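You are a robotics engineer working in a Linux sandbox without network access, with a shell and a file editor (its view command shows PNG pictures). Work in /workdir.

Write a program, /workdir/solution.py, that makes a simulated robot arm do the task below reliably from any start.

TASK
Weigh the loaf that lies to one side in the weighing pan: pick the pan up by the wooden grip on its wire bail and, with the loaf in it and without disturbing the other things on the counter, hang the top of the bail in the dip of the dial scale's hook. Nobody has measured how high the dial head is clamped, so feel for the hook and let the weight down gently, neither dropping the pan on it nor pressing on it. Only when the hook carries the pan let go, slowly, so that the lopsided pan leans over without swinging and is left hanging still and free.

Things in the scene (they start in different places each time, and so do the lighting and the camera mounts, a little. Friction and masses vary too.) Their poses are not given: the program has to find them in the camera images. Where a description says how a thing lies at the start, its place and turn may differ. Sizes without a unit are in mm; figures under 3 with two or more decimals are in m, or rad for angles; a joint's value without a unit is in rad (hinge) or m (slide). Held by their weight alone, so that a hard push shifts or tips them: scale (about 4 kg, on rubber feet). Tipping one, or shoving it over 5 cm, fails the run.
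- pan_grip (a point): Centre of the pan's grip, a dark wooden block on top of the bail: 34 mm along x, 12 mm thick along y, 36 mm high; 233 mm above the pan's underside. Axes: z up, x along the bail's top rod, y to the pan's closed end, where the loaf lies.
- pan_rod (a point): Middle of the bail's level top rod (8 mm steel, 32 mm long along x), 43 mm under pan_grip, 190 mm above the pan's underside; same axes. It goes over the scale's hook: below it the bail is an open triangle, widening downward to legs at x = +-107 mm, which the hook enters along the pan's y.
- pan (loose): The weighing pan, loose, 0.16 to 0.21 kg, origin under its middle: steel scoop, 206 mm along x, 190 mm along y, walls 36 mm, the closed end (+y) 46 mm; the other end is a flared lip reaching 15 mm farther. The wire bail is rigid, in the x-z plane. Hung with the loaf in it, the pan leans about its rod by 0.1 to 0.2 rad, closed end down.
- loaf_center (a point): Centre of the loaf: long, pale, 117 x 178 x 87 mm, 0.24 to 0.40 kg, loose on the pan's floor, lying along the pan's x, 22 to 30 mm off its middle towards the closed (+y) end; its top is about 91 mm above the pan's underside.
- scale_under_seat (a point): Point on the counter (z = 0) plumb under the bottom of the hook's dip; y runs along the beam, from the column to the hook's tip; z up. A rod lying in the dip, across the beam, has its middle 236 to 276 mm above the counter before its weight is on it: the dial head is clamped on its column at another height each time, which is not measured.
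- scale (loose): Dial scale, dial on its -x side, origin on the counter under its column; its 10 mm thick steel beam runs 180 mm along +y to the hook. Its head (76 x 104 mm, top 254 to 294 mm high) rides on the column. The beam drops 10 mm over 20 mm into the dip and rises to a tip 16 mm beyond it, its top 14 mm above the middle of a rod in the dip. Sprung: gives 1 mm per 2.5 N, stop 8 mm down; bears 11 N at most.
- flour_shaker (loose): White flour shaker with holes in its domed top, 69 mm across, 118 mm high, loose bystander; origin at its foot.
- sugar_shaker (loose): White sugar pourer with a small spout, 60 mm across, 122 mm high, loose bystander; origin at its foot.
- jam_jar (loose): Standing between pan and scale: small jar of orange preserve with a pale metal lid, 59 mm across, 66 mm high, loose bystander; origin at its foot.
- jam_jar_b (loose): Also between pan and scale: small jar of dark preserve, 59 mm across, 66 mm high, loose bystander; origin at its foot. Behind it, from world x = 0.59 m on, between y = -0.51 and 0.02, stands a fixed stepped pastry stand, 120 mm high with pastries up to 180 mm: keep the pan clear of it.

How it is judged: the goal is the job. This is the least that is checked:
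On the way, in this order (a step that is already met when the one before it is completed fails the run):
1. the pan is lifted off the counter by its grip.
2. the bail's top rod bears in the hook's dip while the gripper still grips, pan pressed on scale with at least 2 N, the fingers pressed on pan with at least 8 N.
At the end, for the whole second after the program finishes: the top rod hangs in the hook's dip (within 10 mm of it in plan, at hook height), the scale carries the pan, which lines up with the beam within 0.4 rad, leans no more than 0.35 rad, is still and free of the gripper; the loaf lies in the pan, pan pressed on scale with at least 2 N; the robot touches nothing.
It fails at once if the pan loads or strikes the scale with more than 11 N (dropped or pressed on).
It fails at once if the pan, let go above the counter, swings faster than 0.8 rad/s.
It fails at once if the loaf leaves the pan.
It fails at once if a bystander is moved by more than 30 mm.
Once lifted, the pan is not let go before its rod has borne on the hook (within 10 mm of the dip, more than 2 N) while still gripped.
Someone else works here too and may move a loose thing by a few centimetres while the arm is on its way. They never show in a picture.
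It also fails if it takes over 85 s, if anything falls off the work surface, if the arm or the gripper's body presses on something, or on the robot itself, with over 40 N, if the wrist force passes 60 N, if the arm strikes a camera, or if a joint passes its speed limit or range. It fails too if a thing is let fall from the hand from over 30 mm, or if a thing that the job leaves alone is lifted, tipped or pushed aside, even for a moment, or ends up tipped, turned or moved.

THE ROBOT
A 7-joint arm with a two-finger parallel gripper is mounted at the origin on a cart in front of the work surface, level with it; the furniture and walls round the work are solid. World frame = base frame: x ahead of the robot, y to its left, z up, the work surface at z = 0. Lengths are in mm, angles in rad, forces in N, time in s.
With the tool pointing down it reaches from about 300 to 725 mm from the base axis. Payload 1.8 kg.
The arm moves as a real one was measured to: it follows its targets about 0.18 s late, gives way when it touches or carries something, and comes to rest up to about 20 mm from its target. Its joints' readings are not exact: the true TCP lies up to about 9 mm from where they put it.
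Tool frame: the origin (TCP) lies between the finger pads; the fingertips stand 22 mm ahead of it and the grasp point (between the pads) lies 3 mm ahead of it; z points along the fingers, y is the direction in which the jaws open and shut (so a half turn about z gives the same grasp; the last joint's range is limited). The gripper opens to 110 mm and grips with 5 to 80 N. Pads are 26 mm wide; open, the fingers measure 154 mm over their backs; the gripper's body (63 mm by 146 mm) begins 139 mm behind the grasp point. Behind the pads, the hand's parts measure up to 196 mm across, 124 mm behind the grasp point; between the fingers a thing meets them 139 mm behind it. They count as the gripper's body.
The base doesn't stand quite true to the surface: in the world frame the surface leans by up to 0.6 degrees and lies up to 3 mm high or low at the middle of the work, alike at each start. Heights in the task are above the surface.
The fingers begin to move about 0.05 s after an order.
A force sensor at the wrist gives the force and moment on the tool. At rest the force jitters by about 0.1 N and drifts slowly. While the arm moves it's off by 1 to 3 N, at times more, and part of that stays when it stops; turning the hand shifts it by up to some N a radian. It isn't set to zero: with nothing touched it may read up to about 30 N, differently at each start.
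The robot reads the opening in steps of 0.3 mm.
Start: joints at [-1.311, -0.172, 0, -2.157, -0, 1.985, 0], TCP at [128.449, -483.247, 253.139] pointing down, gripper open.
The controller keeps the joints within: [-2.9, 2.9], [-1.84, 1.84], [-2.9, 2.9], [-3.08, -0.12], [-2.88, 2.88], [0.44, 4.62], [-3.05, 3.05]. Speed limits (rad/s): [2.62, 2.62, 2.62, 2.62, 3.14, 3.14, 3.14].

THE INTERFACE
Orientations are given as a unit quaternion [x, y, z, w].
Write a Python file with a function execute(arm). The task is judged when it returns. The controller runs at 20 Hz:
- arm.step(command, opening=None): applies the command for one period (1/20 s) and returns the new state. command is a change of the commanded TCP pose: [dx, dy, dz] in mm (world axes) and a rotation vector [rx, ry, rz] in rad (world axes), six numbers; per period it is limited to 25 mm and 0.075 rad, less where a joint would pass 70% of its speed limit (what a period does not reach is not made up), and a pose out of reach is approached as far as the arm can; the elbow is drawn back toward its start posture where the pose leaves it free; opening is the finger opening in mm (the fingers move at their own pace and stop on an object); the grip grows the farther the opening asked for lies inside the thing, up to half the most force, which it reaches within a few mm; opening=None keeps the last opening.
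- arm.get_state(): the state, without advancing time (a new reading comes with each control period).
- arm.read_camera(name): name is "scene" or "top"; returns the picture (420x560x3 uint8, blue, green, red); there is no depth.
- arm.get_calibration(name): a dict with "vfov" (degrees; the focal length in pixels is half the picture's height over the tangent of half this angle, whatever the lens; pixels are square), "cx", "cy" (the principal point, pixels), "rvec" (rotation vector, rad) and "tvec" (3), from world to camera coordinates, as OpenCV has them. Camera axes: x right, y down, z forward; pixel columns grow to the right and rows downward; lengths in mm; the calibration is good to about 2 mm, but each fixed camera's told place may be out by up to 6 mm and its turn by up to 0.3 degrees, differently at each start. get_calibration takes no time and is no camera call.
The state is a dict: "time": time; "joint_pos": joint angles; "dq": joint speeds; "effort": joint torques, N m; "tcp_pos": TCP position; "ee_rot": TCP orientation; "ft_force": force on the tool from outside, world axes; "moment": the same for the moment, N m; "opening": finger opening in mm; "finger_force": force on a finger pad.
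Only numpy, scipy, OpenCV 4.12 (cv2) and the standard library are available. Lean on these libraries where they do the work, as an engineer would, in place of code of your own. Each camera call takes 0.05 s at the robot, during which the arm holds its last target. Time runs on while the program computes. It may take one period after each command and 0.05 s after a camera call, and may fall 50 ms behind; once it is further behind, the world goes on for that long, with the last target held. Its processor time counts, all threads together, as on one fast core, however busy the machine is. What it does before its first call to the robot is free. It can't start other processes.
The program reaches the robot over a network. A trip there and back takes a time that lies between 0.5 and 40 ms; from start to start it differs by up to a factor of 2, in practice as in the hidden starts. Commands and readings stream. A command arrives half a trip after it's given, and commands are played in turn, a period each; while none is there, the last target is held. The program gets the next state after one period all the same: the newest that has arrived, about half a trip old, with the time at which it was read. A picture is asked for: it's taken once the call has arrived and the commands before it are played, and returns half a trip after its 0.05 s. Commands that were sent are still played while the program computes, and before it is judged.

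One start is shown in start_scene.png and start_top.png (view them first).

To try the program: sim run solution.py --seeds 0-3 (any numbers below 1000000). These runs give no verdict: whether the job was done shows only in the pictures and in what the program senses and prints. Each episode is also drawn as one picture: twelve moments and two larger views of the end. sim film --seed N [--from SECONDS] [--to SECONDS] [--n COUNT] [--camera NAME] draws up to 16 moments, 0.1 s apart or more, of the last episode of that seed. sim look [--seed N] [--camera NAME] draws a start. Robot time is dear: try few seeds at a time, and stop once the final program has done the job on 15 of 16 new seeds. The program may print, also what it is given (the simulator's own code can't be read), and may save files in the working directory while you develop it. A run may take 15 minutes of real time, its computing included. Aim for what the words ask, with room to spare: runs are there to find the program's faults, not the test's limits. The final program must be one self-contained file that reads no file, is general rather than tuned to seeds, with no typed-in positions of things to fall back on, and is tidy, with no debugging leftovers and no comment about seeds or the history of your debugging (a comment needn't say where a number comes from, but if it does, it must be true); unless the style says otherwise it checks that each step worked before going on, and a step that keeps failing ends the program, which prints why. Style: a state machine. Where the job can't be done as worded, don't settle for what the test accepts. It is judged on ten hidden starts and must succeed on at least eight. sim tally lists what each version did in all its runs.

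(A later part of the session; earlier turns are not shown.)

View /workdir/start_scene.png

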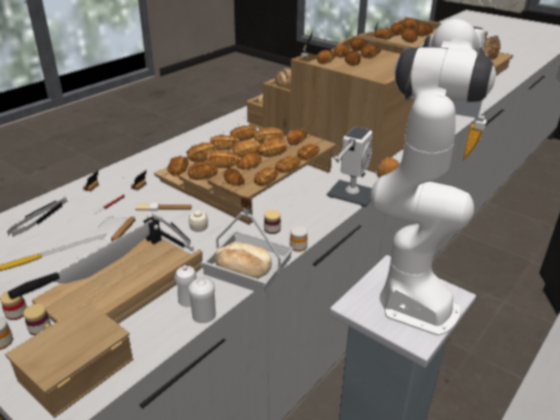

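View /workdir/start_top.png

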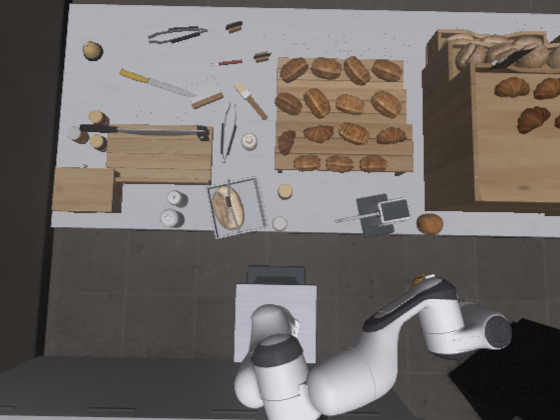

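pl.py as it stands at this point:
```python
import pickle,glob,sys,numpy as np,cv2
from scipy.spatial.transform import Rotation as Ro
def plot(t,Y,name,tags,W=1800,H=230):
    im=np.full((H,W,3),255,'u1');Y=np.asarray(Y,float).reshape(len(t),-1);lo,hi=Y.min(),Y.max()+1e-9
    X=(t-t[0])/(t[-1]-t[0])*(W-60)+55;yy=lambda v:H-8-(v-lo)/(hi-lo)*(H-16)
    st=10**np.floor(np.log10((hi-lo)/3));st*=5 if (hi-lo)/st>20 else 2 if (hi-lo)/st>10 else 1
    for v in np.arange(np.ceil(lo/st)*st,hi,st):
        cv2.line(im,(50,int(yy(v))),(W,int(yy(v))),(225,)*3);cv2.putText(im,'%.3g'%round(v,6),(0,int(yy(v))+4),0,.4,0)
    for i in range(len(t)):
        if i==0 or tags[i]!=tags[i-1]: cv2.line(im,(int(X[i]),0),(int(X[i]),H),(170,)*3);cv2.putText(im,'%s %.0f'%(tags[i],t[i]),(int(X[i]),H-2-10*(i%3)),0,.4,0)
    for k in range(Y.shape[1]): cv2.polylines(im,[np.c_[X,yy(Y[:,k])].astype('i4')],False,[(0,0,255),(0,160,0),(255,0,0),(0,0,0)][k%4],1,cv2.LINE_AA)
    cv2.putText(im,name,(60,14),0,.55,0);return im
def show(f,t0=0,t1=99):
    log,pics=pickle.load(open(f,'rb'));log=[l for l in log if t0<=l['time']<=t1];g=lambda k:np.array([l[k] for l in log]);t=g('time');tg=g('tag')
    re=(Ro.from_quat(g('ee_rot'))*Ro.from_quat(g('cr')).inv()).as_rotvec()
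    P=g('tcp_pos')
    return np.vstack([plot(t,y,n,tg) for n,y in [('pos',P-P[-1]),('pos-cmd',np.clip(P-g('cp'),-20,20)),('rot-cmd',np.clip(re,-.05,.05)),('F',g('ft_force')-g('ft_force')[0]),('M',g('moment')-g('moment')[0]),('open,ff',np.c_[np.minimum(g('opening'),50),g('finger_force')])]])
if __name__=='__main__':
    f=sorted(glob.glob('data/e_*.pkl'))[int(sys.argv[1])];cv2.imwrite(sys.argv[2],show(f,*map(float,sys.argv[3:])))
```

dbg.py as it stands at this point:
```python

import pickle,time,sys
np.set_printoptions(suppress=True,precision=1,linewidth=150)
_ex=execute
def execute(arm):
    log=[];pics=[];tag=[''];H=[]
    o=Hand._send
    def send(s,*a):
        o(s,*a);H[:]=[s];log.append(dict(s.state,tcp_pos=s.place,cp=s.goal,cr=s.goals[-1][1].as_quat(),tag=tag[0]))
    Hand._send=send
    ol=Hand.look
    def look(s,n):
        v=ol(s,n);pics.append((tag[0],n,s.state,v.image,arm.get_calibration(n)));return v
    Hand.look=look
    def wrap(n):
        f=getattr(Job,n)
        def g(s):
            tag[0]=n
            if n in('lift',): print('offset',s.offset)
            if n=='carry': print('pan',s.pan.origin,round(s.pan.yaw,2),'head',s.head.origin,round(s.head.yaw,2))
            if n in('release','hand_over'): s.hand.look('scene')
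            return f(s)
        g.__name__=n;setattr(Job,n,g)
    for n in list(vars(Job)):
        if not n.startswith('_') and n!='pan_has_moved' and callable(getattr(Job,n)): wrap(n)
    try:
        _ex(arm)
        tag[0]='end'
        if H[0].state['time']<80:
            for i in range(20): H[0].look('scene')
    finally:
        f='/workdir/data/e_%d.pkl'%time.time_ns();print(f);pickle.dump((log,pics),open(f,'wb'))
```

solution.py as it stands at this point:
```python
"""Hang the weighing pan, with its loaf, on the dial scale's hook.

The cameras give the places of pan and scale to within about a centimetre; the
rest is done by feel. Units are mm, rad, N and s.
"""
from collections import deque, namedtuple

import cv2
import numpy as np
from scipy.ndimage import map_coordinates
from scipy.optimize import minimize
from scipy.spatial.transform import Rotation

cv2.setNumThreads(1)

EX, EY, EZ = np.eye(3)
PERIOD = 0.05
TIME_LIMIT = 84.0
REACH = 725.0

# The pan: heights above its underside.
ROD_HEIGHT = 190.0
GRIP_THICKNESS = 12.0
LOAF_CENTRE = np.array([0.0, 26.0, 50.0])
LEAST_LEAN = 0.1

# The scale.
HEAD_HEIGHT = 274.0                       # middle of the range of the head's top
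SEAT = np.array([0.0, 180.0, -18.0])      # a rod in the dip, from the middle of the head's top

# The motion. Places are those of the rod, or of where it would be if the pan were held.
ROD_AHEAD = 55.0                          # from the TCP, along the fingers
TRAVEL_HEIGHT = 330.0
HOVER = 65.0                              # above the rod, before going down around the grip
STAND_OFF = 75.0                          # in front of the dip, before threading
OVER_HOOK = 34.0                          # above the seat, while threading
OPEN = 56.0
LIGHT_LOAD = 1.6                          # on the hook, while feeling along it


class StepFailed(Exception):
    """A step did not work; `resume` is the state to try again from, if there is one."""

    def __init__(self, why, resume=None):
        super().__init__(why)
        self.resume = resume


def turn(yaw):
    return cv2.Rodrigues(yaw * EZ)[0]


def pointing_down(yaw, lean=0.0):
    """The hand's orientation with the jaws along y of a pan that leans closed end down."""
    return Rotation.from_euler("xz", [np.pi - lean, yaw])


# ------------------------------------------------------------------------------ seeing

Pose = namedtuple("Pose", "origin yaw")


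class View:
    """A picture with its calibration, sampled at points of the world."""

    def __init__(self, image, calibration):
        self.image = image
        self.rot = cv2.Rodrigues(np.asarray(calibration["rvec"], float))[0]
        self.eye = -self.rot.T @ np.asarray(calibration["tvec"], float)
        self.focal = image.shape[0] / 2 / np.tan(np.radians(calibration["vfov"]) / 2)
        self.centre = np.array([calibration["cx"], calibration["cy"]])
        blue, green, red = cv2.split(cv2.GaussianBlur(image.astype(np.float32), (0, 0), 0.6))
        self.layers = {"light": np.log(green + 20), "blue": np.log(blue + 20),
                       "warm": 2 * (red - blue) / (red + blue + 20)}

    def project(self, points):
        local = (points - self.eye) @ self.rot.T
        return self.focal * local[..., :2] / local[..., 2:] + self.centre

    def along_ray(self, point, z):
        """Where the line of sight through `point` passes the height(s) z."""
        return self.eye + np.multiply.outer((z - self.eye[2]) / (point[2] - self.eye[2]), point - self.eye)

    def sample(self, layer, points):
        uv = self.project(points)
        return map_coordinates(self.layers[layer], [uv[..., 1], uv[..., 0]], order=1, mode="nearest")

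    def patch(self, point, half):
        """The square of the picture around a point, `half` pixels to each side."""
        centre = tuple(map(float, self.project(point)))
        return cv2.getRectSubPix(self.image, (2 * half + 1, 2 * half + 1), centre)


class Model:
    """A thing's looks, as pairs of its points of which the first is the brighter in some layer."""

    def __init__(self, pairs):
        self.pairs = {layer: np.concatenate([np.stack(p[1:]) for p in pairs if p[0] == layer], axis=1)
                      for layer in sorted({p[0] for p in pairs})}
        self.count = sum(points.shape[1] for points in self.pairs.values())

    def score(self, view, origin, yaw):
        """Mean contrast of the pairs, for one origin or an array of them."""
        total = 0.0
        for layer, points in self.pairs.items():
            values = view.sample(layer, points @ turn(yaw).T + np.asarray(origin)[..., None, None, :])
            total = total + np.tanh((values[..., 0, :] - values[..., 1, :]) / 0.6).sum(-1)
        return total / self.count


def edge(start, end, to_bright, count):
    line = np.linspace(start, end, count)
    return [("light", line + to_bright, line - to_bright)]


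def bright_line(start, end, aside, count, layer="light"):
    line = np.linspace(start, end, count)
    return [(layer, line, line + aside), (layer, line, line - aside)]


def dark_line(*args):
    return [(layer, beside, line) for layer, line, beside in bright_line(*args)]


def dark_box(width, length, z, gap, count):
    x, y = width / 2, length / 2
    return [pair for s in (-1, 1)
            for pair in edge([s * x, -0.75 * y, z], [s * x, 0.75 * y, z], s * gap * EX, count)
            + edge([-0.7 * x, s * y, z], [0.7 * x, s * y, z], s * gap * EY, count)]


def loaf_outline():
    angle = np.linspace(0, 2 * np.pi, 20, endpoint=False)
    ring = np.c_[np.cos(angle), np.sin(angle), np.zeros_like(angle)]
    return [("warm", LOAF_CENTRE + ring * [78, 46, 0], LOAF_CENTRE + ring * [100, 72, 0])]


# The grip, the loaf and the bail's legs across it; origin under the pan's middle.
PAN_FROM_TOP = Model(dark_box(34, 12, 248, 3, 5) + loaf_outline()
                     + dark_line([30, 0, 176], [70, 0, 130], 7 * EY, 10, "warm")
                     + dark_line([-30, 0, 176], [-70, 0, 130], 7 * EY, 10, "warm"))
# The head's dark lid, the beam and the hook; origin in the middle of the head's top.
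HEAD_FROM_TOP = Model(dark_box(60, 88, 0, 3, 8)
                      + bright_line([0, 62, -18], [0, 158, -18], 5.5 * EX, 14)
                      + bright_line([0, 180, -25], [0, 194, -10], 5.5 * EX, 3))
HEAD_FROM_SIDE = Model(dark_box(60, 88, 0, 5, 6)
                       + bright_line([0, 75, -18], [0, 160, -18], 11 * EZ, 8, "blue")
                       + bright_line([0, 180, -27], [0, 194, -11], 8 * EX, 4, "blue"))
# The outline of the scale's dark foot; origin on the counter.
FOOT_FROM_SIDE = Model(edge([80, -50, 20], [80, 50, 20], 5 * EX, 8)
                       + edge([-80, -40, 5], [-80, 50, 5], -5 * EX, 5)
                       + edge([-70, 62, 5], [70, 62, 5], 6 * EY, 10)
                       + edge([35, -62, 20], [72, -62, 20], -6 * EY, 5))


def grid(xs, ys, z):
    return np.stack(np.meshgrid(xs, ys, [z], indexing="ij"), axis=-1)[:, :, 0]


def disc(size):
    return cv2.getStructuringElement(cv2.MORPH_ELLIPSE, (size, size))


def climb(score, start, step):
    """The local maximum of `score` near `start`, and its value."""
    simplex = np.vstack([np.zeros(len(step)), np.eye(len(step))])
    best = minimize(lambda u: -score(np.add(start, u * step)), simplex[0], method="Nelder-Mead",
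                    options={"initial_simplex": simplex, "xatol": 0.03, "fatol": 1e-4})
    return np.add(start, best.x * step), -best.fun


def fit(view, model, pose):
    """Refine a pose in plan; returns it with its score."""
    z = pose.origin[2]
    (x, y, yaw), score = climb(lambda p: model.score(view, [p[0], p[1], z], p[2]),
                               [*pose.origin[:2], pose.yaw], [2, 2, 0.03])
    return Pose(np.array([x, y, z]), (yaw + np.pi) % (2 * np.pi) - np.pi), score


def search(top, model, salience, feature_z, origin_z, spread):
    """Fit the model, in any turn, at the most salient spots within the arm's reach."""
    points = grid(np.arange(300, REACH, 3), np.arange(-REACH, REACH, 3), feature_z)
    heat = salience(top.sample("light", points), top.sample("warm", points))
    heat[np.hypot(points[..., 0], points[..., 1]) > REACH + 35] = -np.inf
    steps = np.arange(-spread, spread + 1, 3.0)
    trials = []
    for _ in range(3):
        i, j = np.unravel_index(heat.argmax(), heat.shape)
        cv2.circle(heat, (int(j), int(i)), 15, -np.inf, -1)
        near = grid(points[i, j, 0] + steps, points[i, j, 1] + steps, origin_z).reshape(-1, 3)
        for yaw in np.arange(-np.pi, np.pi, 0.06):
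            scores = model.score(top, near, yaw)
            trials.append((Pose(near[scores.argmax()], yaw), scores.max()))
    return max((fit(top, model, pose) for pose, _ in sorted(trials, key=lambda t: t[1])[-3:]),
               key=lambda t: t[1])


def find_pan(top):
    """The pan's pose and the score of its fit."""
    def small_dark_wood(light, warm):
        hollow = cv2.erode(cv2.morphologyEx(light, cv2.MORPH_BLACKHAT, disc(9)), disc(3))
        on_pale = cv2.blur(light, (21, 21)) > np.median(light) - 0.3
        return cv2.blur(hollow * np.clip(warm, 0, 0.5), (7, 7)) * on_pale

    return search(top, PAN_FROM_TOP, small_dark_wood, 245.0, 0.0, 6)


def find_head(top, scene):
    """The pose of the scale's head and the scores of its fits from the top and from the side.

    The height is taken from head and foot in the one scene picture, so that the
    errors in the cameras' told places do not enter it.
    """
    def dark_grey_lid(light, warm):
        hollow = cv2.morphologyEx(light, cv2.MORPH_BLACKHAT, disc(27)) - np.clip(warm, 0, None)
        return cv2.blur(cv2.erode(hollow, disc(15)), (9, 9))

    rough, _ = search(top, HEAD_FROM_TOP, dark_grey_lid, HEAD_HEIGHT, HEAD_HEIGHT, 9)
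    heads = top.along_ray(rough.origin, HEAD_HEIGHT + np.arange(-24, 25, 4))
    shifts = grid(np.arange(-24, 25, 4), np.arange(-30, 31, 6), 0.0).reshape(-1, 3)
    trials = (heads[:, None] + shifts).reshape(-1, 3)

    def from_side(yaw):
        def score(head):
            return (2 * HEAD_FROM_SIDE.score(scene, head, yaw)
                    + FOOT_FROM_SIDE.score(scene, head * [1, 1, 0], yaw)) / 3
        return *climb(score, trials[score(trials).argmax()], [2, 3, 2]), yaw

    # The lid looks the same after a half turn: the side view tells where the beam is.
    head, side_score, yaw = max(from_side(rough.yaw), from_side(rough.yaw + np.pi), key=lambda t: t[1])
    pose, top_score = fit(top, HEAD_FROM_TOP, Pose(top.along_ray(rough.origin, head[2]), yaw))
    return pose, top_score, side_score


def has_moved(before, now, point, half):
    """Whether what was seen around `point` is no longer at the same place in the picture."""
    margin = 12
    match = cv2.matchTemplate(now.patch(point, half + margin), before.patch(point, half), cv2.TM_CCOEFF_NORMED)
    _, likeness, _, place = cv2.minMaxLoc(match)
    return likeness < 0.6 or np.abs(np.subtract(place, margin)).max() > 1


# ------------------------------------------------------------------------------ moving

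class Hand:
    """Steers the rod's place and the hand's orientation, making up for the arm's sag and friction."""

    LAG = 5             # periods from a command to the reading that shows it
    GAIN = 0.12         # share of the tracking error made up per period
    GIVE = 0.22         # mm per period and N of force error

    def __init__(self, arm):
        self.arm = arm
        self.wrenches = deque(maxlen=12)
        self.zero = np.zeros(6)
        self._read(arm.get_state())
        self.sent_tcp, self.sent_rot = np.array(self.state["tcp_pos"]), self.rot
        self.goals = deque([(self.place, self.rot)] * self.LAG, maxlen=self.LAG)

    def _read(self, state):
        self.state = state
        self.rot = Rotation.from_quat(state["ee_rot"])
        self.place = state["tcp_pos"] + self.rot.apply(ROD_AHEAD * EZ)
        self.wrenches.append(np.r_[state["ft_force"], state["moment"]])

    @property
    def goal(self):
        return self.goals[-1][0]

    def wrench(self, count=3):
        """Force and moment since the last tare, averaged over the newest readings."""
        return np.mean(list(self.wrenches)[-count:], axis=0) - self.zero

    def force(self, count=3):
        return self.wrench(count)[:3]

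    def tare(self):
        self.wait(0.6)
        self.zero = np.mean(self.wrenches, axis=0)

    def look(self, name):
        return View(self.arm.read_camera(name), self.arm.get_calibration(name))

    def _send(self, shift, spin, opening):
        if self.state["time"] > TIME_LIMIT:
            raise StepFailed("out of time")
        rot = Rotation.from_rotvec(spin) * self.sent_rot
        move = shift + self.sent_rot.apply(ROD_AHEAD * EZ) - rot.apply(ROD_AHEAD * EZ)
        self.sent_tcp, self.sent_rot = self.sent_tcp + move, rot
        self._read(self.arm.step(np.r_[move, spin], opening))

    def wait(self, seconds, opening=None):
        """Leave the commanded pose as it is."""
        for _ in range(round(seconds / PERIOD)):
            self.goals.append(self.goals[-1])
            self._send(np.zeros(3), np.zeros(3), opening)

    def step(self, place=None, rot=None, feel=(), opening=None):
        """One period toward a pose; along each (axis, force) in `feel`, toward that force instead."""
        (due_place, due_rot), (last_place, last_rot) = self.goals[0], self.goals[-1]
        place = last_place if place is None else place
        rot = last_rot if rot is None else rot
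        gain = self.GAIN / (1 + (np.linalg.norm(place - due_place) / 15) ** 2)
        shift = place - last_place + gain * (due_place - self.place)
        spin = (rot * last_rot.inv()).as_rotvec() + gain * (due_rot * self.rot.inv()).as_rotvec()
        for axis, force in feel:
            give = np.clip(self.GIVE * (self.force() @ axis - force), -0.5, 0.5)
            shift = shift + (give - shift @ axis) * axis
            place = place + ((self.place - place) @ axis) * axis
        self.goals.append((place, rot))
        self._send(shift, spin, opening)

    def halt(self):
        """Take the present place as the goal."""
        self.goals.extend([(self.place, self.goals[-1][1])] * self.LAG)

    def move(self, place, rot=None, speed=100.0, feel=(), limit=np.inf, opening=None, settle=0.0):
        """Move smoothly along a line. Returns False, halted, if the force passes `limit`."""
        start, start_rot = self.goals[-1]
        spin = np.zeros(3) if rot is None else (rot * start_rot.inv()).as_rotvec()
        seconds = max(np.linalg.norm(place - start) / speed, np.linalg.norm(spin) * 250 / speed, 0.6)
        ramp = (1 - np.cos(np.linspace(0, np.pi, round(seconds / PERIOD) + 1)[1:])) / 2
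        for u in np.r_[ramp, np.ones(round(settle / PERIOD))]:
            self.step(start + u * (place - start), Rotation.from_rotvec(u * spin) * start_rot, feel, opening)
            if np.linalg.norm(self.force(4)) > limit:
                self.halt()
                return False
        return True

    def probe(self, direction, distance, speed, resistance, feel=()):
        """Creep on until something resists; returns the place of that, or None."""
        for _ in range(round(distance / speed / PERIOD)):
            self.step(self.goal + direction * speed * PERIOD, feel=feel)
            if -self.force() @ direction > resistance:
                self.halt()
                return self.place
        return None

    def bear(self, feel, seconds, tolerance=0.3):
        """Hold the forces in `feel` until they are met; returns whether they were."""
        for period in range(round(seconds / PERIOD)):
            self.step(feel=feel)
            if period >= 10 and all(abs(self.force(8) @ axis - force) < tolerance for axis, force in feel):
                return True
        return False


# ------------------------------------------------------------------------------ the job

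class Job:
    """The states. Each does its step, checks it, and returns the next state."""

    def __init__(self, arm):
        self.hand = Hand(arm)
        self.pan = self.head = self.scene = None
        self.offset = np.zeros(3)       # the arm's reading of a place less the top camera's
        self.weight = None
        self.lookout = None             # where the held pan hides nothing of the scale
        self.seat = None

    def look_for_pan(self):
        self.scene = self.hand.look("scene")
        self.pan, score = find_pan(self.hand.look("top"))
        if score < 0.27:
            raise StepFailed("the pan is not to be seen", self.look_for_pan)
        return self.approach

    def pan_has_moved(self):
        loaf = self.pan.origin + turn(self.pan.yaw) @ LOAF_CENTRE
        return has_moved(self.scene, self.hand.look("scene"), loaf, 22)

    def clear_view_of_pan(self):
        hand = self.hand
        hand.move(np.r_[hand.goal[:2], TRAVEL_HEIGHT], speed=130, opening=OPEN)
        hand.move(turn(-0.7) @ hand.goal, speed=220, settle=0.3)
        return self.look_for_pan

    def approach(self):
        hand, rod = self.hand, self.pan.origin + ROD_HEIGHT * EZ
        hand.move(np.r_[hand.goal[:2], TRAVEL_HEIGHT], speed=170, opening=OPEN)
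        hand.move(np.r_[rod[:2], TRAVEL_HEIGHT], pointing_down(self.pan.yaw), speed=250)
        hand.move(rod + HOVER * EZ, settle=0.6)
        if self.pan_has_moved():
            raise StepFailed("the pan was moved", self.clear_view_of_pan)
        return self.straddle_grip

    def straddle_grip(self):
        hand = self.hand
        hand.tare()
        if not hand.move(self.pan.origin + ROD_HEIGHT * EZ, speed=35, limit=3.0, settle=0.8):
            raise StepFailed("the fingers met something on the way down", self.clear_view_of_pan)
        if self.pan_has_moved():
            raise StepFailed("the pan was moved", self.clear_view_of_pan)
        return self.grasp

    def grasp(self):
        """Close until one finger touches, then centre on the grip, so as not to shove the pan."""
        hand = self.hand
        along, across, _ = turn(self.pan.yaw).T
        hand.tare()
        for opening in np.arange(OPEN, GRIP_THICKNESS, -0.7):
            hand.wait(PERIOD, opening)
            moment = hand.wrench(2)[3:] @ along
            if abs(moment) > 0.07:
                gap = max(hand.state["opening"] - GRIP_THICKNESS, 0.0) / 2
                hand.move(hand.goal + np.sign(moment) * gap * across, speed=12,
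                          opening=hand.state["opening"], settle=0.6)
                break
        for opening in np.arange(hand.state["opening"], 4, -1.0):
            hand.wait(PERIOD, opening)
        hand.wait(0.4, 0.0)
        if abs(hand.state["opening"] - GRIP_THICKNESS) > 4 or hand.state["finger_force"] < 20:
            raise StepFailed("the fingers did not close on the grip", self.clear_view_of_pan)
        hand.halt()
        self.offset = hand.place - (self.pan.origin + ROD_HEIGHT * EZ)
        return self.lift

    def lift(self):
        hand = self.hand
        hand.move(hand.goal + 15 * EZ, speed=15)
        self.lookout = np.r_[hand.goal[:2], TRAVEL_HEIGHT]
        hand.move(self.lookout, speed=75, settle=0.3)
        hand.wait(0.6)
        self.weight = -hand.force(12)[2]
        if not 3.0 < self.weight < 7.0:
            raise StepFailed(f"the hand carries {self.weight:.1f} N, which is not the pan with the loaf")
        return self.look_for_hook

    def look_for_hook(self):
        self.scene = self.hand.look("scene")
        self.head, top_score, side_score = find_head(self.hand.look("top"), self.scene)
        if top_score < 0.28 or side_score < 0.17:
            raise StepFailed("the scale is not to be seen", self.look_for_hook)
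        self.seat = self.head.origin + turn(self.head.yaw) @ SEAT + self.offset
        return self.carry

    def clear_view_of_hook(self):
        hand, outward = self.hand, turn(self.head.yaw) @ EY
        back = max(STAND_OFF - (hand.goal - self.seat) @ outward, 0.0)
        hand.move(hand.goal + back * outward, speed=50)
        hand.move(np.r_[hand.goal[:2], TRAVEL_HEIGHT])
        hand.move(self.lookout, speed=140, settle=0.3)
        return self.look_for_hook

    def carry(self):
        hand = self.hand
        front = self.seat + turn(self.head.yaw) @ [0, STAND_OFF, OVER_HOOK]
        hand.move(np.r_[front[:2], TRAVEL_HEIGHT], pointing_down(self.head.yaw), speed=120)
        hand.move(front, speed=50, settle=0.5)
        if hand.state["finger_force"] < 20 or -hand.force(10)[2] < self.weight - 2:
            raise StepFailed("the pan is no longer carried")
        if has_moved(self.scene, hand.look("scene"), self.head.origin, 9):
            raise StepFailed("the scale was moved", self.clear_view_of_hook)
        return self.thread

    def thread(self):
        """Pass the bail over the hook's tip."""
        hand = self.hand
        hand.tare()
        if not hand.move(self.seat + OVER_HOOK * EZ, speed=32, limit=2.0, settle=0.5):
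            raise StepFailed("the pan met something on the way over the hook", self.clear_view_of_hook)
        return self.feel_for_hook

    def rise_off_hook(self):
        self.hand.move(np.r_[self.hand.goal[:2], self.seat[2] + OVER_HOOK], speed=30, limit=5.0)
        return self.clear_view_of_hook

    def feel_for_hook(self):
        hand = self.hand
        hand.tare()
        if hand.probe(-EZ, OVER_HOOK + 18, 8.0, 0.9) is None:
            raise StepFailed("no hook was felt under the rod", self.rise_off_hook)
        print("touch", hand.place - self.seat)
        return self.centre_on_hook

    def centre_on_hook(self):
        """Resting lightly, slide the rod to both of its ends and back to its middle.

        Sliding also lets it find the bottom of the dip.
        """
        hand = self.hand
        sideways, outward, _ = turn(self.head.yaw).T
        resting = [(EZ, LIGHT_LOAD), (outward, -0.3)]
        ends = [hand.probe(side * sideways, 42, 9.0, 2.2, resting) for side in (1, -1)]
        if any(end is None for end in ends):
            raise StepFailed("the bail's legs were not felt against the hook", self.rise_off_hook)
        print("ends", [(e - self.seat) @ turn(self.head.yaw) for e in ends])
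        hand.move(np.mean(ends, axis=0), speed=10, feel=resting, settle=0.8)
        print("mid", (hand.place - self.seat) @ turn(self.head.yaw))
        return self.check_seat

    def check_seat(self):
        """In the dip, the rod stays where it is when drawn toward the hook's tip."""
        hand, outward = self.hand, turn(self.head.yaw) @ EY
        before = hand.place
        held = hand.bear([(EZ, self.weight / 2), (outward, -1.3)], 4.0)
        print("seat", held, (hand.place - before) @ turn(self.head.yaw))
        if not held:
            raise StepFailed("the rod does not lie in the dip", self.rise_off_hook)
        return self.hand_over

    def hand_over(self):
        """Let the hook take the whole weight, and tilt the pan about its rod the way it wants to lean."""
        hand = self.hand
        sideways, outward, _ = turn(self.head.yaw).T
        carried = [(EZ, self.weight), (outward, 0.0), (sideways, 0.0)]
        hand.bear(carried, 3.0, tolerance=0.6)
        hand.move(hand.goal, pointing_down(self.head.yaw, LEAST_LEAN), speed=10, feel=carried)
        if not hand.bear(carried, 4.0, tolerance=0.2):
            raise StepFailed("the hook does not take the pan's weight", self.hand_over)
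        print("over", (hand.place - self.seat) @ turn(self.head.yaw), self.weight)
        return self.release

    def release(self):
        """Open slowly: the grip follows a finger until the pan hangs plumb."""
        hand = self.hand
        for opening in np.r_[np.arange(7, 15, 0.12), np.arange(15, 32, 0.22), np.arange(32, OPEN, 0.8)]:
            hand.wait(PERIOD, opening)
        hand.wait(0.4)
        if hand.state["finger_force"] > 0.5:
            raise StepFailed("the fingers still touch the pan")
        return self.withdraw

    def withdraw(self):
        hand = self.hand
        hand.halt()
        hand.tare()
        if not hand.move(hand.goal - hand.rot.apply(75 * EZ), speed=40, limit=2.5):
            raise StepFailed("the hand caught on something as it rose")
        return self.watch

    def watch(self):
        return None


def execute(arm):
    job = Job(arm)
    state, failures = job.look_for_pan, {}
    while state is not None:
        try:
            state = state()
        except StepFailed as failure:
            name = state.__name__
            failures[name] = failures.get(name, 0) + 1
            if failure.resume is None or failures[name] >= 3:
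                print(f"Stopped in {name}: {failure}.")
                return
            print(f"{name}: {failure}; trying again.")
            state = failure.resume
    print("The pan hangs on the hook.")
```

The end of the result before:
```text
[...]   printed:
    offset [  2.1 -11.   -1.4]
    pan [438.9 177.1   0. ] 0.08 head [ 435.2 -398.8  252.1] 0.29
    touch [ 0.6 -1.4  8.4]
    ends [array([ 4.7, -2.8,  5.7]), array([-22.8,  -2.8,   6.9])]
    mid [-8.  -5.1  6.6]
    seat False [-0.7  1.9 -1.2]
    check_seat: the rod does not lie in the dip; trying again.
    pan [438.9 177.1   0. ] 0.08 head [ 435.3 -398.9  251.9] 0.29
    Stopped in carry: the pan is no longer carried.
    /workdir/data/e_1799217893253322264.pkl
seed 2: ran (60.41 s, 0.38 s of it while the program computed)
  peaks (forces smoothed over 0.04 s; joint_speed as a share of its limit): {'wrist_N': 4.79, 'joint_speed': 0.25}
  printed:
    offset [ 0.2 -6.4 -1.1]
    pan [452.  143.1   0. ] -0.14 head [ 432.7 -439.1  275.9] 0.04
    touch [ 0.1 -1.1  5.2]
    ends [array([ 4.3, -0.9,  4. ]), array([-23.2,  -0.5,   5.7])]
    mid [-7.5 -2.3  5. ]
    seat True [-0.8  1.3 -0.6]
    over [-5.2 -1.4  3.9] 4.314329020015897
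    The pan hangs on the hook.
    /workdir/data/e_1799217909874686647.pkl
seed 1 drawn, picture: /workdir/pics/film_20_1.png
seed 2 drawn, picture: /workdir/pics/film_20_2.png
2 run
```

```bash
cd /workdir; python3 pl.py -2 pics/a.png 24 46; python3 pl.py -1 pics/b.png 24 70;python3 pl.py -1 pics/c.png 6 19
```

View /workdir/pics/a.png

View /workdir/pics/b.png

View /workdir/pics/c.png

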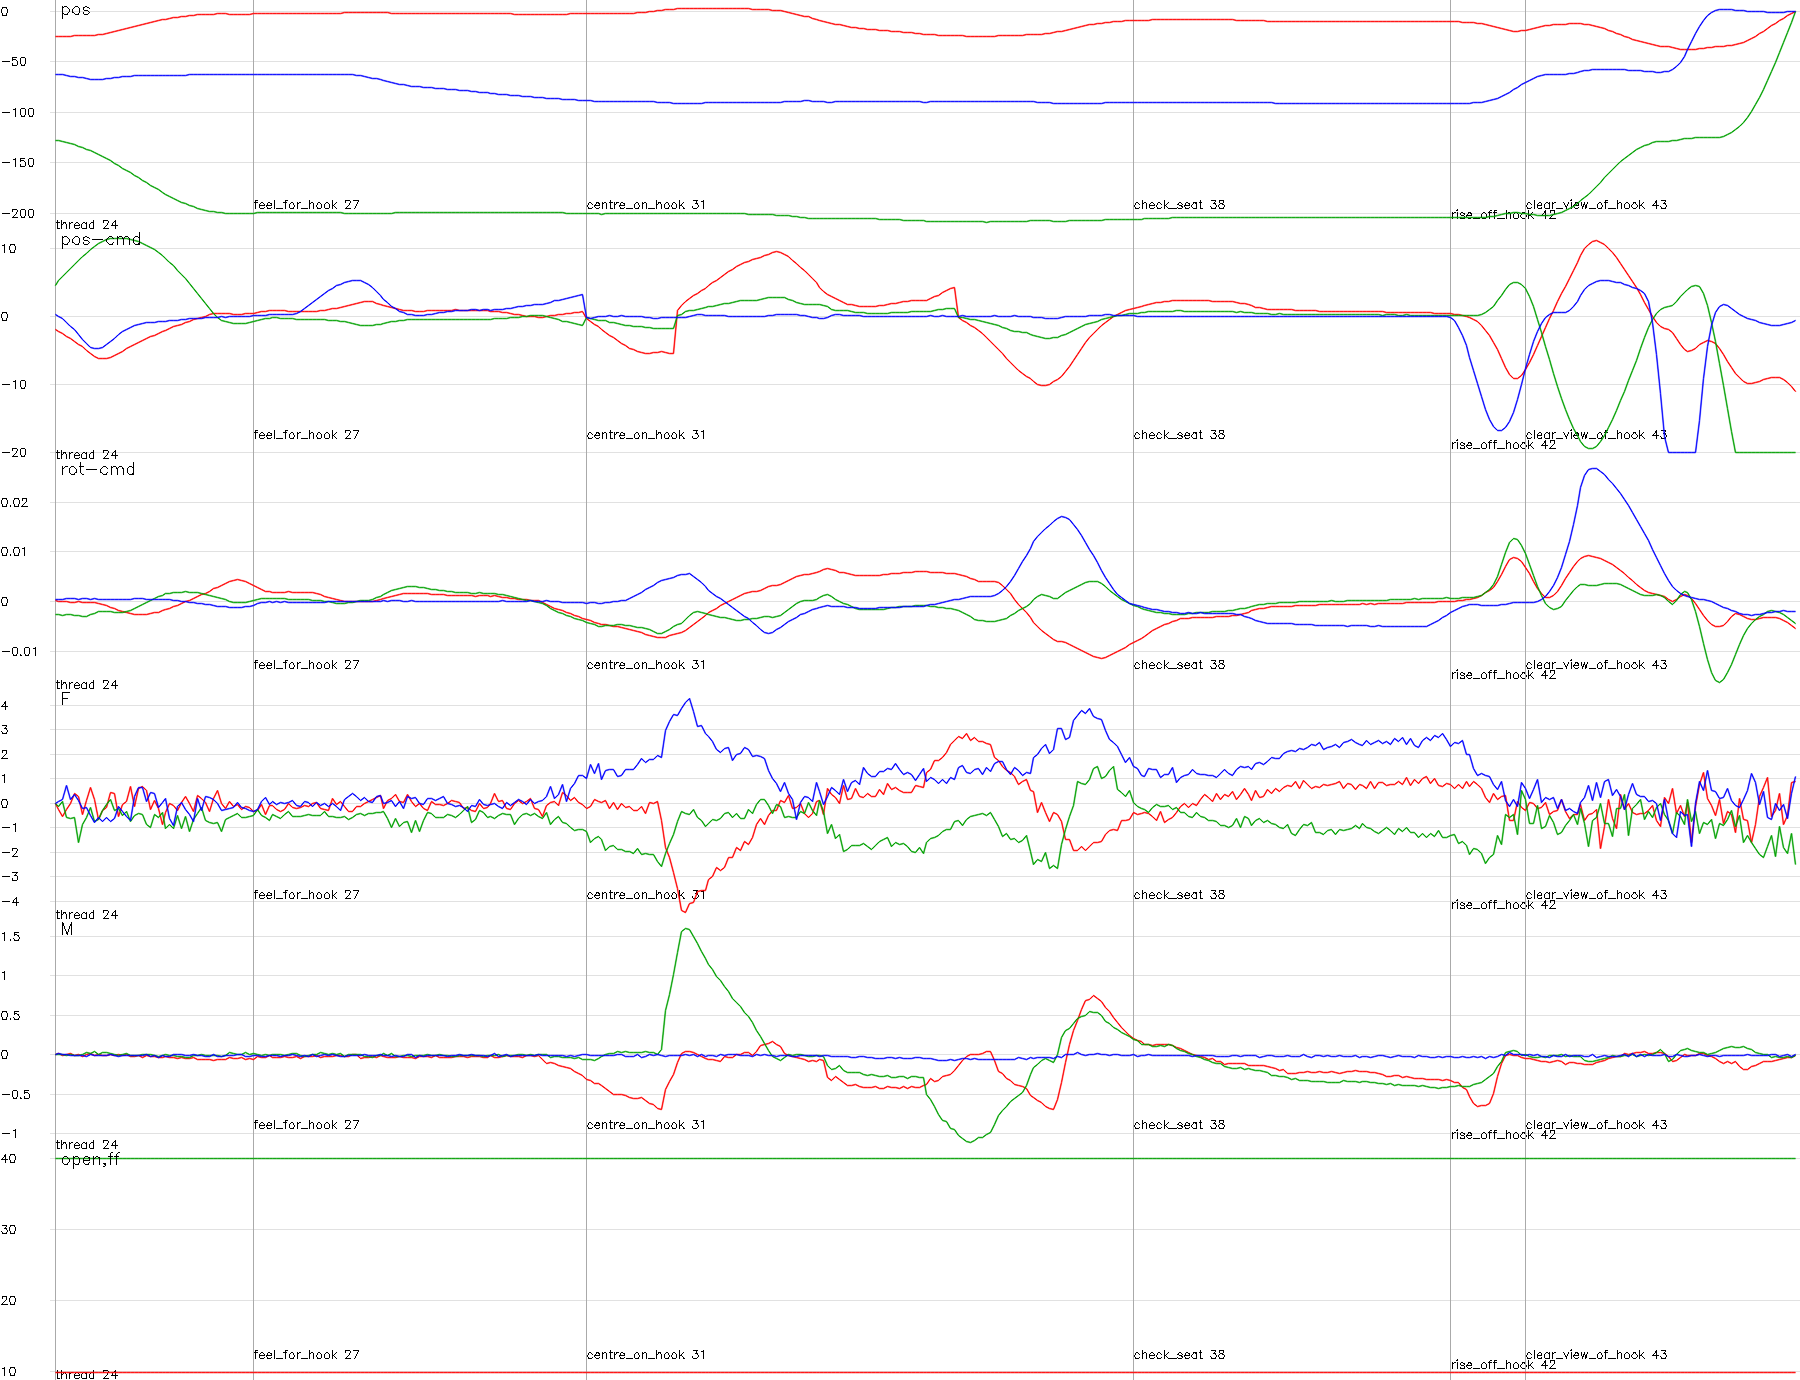

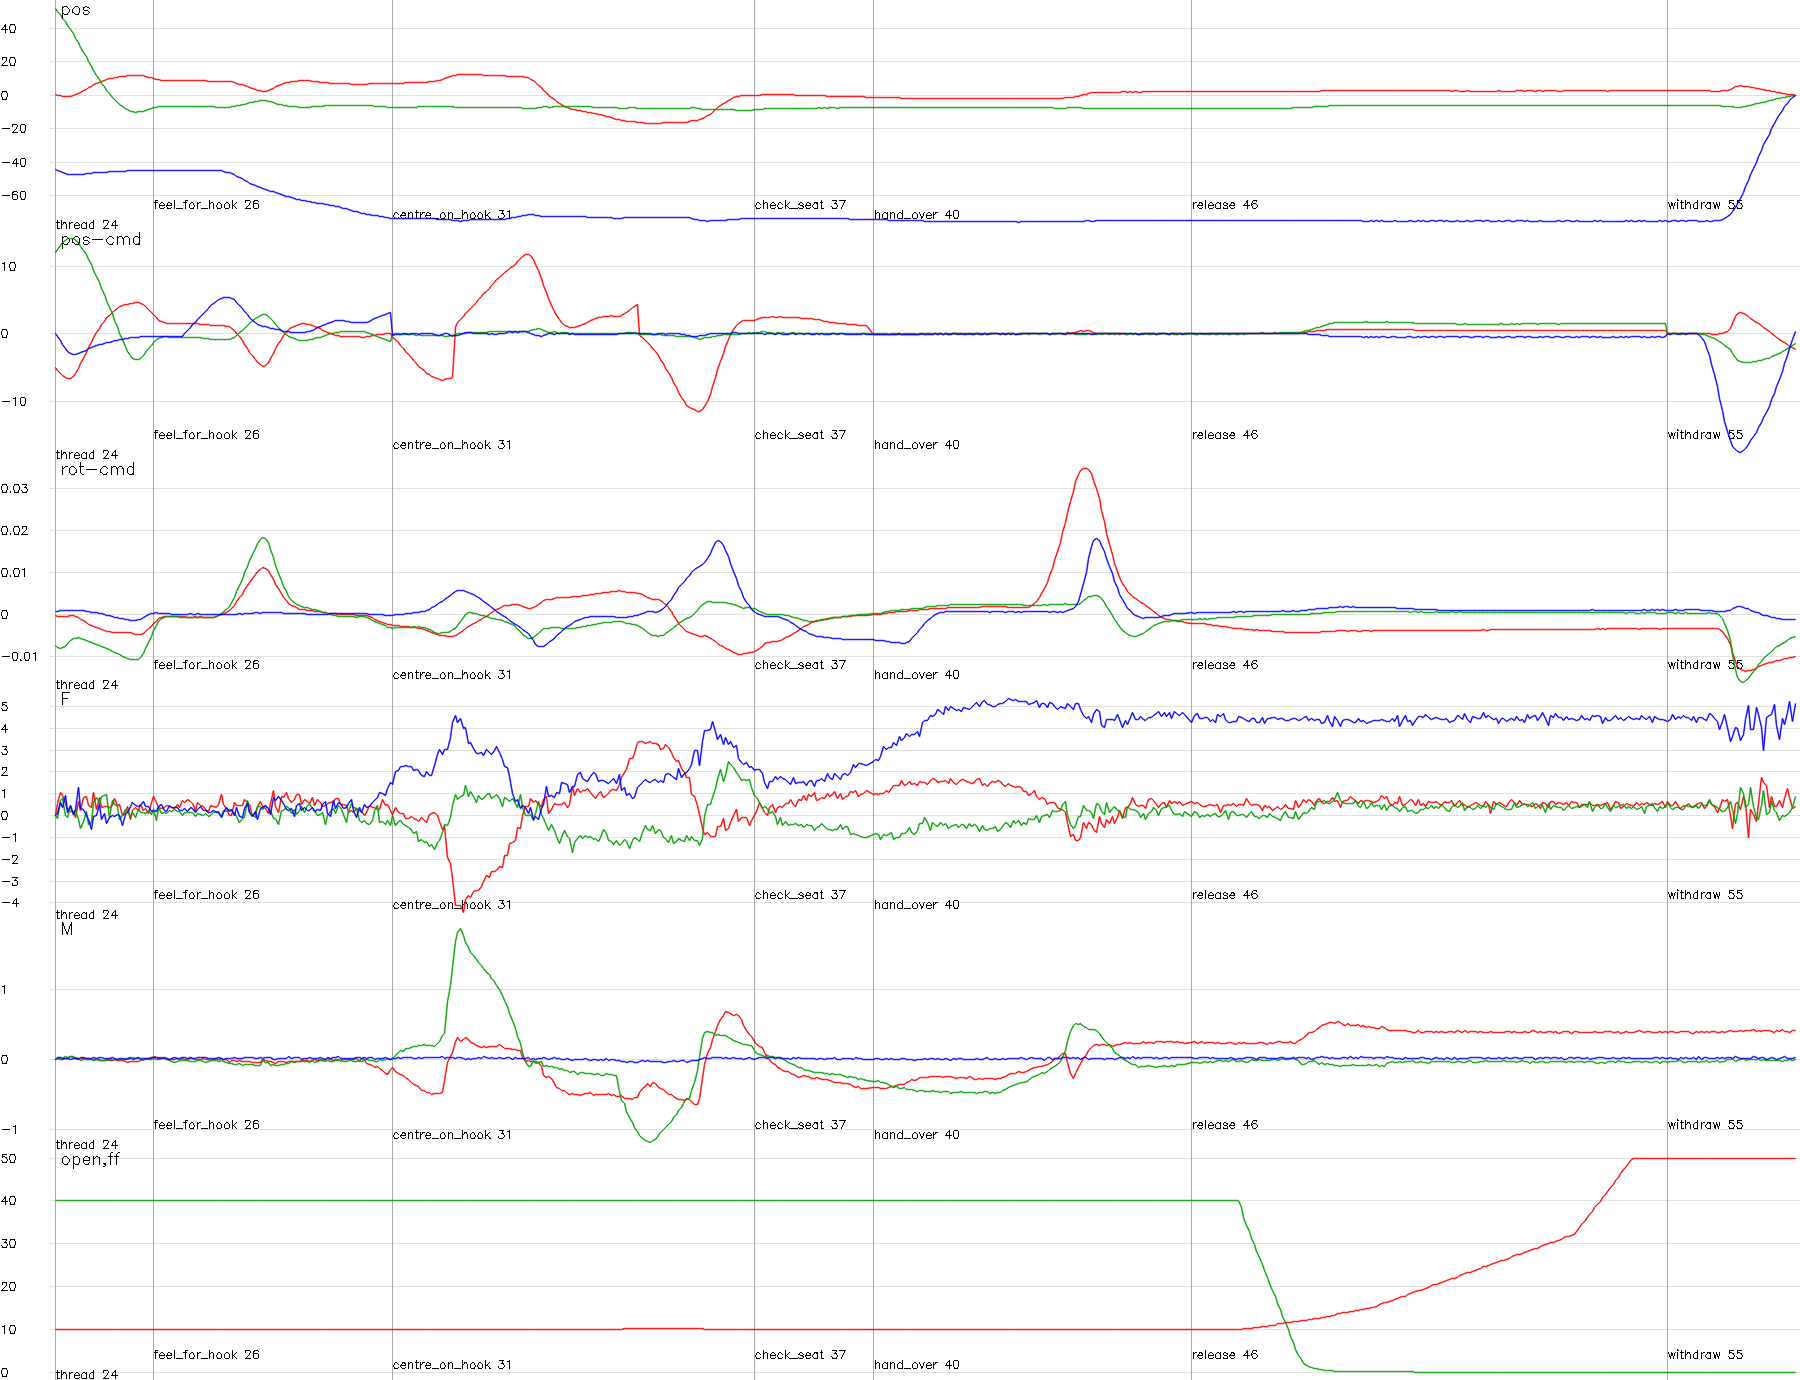

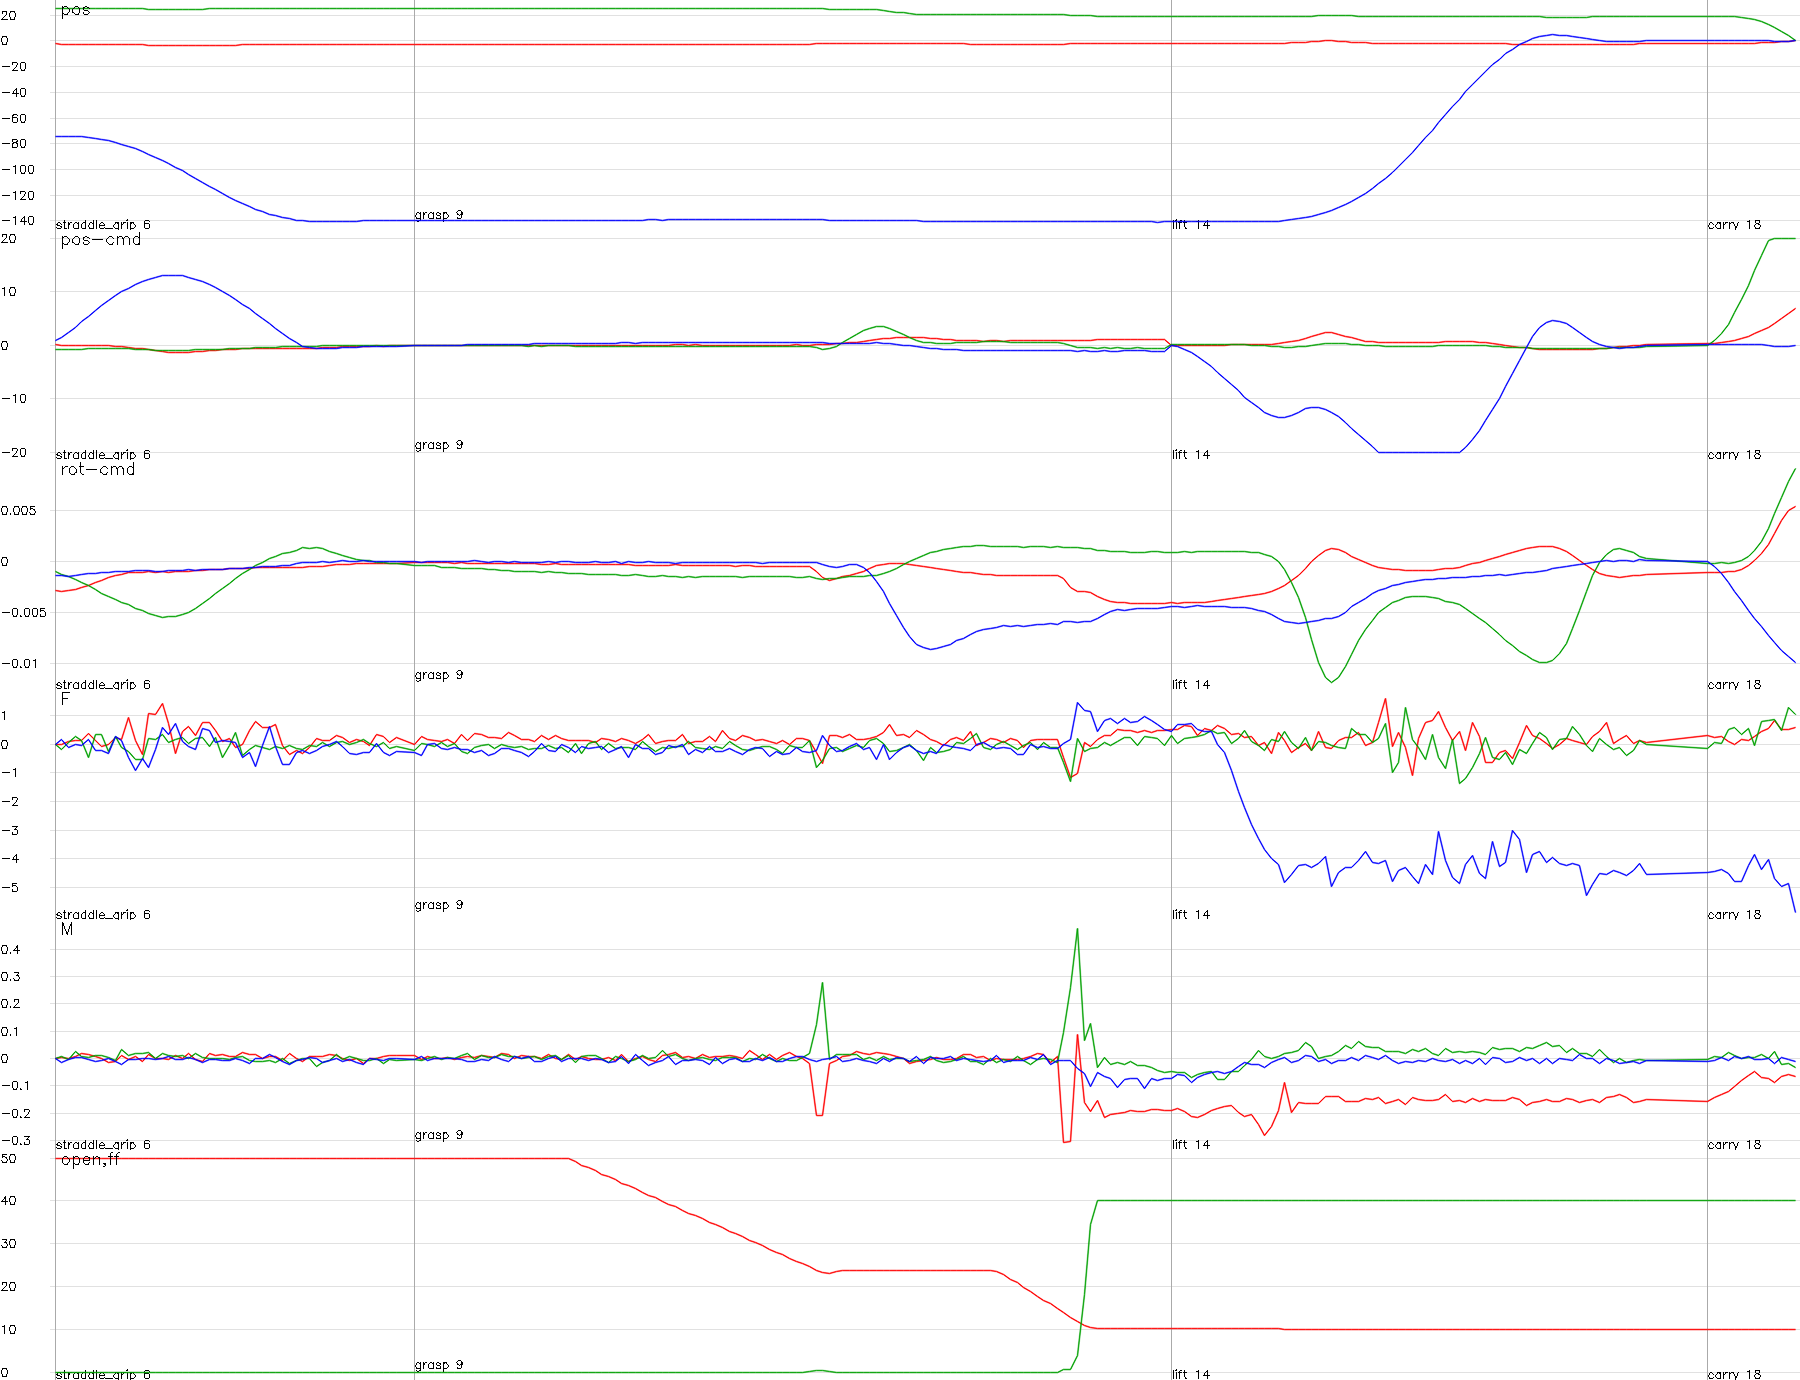

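```bash
cd /workdir; python3 - <<'E'
s=open('solution.py').read()
def rep(a,b):
    global s
    assert s.count(a)==1,a
    s=s.replace(a,b)
def between(a,b,new):
    global s
    i=s.index(a);j=s.index(b,i);s=s[:i]+new+s[j:]
between('    def probe(','    def bear(','''    def probe(self, direction, distance, resistance, feel=()):
        """Creep on, slowing as the force builds up, until something resists; returns that place or None."""
        start = self.place
        for _ in range(round(8 / PERIOD)):
            self.step(feel=[*feel, (direction, -resistance - 1.1)])
            if -self.force() @ direction > resistance:
                return self.place
            if (self.place - start) @ direction > distance:
                break
        return None

''')
rep('GIVE = 0.22 ','GIVE = 0.25 ')
rep('- force), -0.5, 0.5)','- force), -0.6, 0.6)')
rep('''        if hand.state["finger_force"] < 20 or -hand.force(10)[2] < self.weight - 2:
            raise StepFailed("the pan is no longer carried")''','''        if not self.gripping():
            raise StepFailed("the pan has slipped from the fingers")''')
rep('''if abs(hand.state["opening"] - GRIP_THICKNESS) > 4 or hand.state["finger_force"] < 20:''','if not self.gripping():')
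rep('''    def look_for_pan(self):''','''    def gripping(self):
        state = self.hand.state
        return abs(state["opening"] - GRIP_THICKNESS) < 4 and state["finger_force"] > 20

    def look_for_pan(self):''')
rep('OVER_HOOK + 18, 8.0, 0.9)','OVER_HOOK + 18, 0.9)')
rep('42, 9.0, 2.2, resting) for side in (1, -1)','40, 1.9, resting) for side in (-1, 1)')
between('    def check_seat','    def hand_over','''    def check_seat(self):
        """In the dip, the hook's tip stops the rod when it is drawn outward."""
        hand = self.hand
        before = hand.place
        if hand.probe(turn(self.head.yaw) @ EY, 25, 0.9, [(EZ, LIGHT_LOAD)]) is None:
            raise StepFailed("the rod does not lie in the dip", self.rise_off_hook)
        print("seat", (hand.place - before) @ turn(self.head.yaw))
        return self.hand_over

''')
rep('hand.bear(carried, 3.0, tolerance=0.6)','hand.bear(carried, 3.0, tolerance=1.0)')
rep('4.0, tolerance=0.2)','4.0, tolerance=0.35)')
rep('np.arange(7, 15, 0.12), np.arange(15, 32, 0.22), np.arange(32, OPEN, 0.8)','np.arange(9, 15, 0.12), np.arange(15, 30, 0.22), np.arange(30, OPEN, 1.0)')
open('solution.py','w').write(s)
E
sed -i "s/ and n!='pan_has_moved'/ and n not in('pan_has_moved','gripping')/" dbg.py
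cat > an.py <<'E'
import pickle,glob,sys,numpy as np,cv2
np.set_printoptions(suppress=True,precision=2,linewidth=170)
for f in sorted(glob.glob('data/e_*.pkl'))[-int(sys.argv[1]):]:
    log,pics=pickle.load(open(f,'rb'));tg=np.array([l['tag'] for l in log]);F=np.array([l['ft_force'] for l in log]);t=np.array([l['time'] for l in log])
    out=f[-10:-4]+' T=%.0f'%t[-1]
    if 'feel_for_hook' in tg:
        i=np.where(tg=='feel_for_hook')[0][0];z=F[i:i+12].mean(0)
        for n in ('feel_for_hook','centre_on_hook','check_seat','hand_over','release'):
            if n in tg: out+=' %s %.1fs %.1fN'%(n[:4],(tg==n).sum()/20,np.linalg.norm(F[tg==n]-z,axis=1).max())
    e=[p[3].astype('f4') for p in pics if p[0]=='end']
    if e:
        sd=cv2.blur(np.std(e,0).mean(2),(3,3));out+=' sway %.2f (bg %.2f)'%(sd[165:235,280:375].max(),sd[280:380,20:150].max())
    print(out)
E
cat solution.py dbg.py > d.py; sim run d.py --seeds 3-6 | grep -v drawn; python3 an.py 5
```

```text
seed 3: ran (57.83 s, 0.43 s of it while the program computed)
  peaks (forces smoothed over 0.04 s; joint_speed as a share of its limit): {'wrist_N': 5.72, 'joint_speed': 0.25}
  printed:
    offset [ 0.2 -0.5  0.5]
    look_for_hook: the scale is not to be seen; trying again.
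    pan [438.6 167.9   0. ] 0.15 head [ 423.3 -448.4  258.6] 0.2
    touch [ 0.2 -0.7  1.5]
    ends [array([-24.2,  -0.5,   1.2]), array([ 2.1, -0.9,  1.2])]
    mid [-11.3   0.2   1.8]
    seat [-0.   0.  -0.1]
    over [-12.5  -0.2  -0.7] 5.138048995684872
    The pan hangs on the hook.
    /workdir/data/e_1799218164863693005.pkl
seed 4: ran (56.17 s, 0.33 s of it while the program computed)
  peaks (forces smoothed over 0.04 s; joint_speed as a share of its limit): {'wrist_N': 5.19, 'joint_speed': 0.26}
  printed:
    offset [ 2.4 -8.1 -0.7]
    pan [434.3 211.1   0. ] 0.22 head [ 463.2 -420.7  278.5] 0.03
    touch [-0.6  0.5 11.8]
    ends [array([-14.8,  -5. ,   5.4]), array([ 6.5, -6.7,  2.4])]
    mid [-4.2 -6.   3.9]
    seat [-0.3 -0.2 -0.2]
    over [ 0.7 -6.9  2.1] 4.461934015209125
    The pan hangs on the hook.
    /workdir/data/e_1799218157053016888.pkl
seed 5: ran (55.38 s, 0.3 s of it while the program computed)
  peaks (forces smoothed over 0.04 s; joint_speed as a share of its limit): {'wrist_N': 4.79, 'joint_speed': 0.25}
  printed:
    offset [ 0.1 -2.  -0.2]
    pan [439.3 164.9   0. ] -0.27 head [ 471.9 -381.2  255.8] 0.1
    touch [ 1.1 -1.7  9.4]
    ends [array([-20.3,  -7.3,   3.5]), array([ 5.9, -7.4,  2.8])]
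    mid [-11.5  -5.9   4.5]
    seat [ 0.1 -0.1  0. ]
    over [-9.2 -7.8  1.8] 4.681467528278585
    The pan hangs on the hook.
    /workdir/data/e_1799218159530341886.pkl
seed 6: ran (58.34 s, 0.31 s of it while the program computed)
  peaks (forces smoothed over 0.04 s; joint_speed as a share of its limit): {'wrist_N': 5.23, 'joint_speed': 0.25}
  printed:
    offset [ 0.9 -2.6  0.1]
    pan [442.1 192.3   0. ] 0.12 head [ 437.4 -436.2  293.1] 0.13
    touch [ 0.2 -1.1  7.4]
    ends [array([-25.5,  -4.6,   3.2]), array([ 0.4, -4.5,  3.2])]
    mid [-15.1  -2.5   5.1]
    seat [ 0. -0.  0.]
    over [-13.7  -4.8   2. ] 4.9315236472839175
    The pan hangs on the hook.
    /workdir/data/e_1799218163853019076.pkl
4 run
686647 T=57 feel 4.6s 1.4N cent 7.0s 6.3N chec 2.2s 2.4N hand 6.0s 5.2N rele 9.2s 4.4N sway 0.54 (bg 0.88)
016888 T=53 feel 4.4s 1.6N cent 7.8s 3.3N chec 0.1s 2.3N hand 4.1s 6.3N rele 7.7s 5.2N sway 0.49 (bg 0.66)
341886 T=52 feel 3.9s 1.6N cent 7.9s 3.6N chec 0.1s 1.5N hand 4.0s 5.6N rele 7.7s 5.0N sway 0.62 (bg 0.78)
019076 T=55 feel 3.9s 1.5N cent 8.7s 3.6N chec 0.1s 1.8N hand 5.8s 5.8N rele 7.7s 5.3N sway 0.58 (bg 0.86)
693005 T=55 feel 4.8s 1.3N cent 9.7s 3.7N chec 0.1s 1.6N hand 4.2s 6.1N rele 7.7s 6.0N sway 2.00 (bg 0.79)
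```

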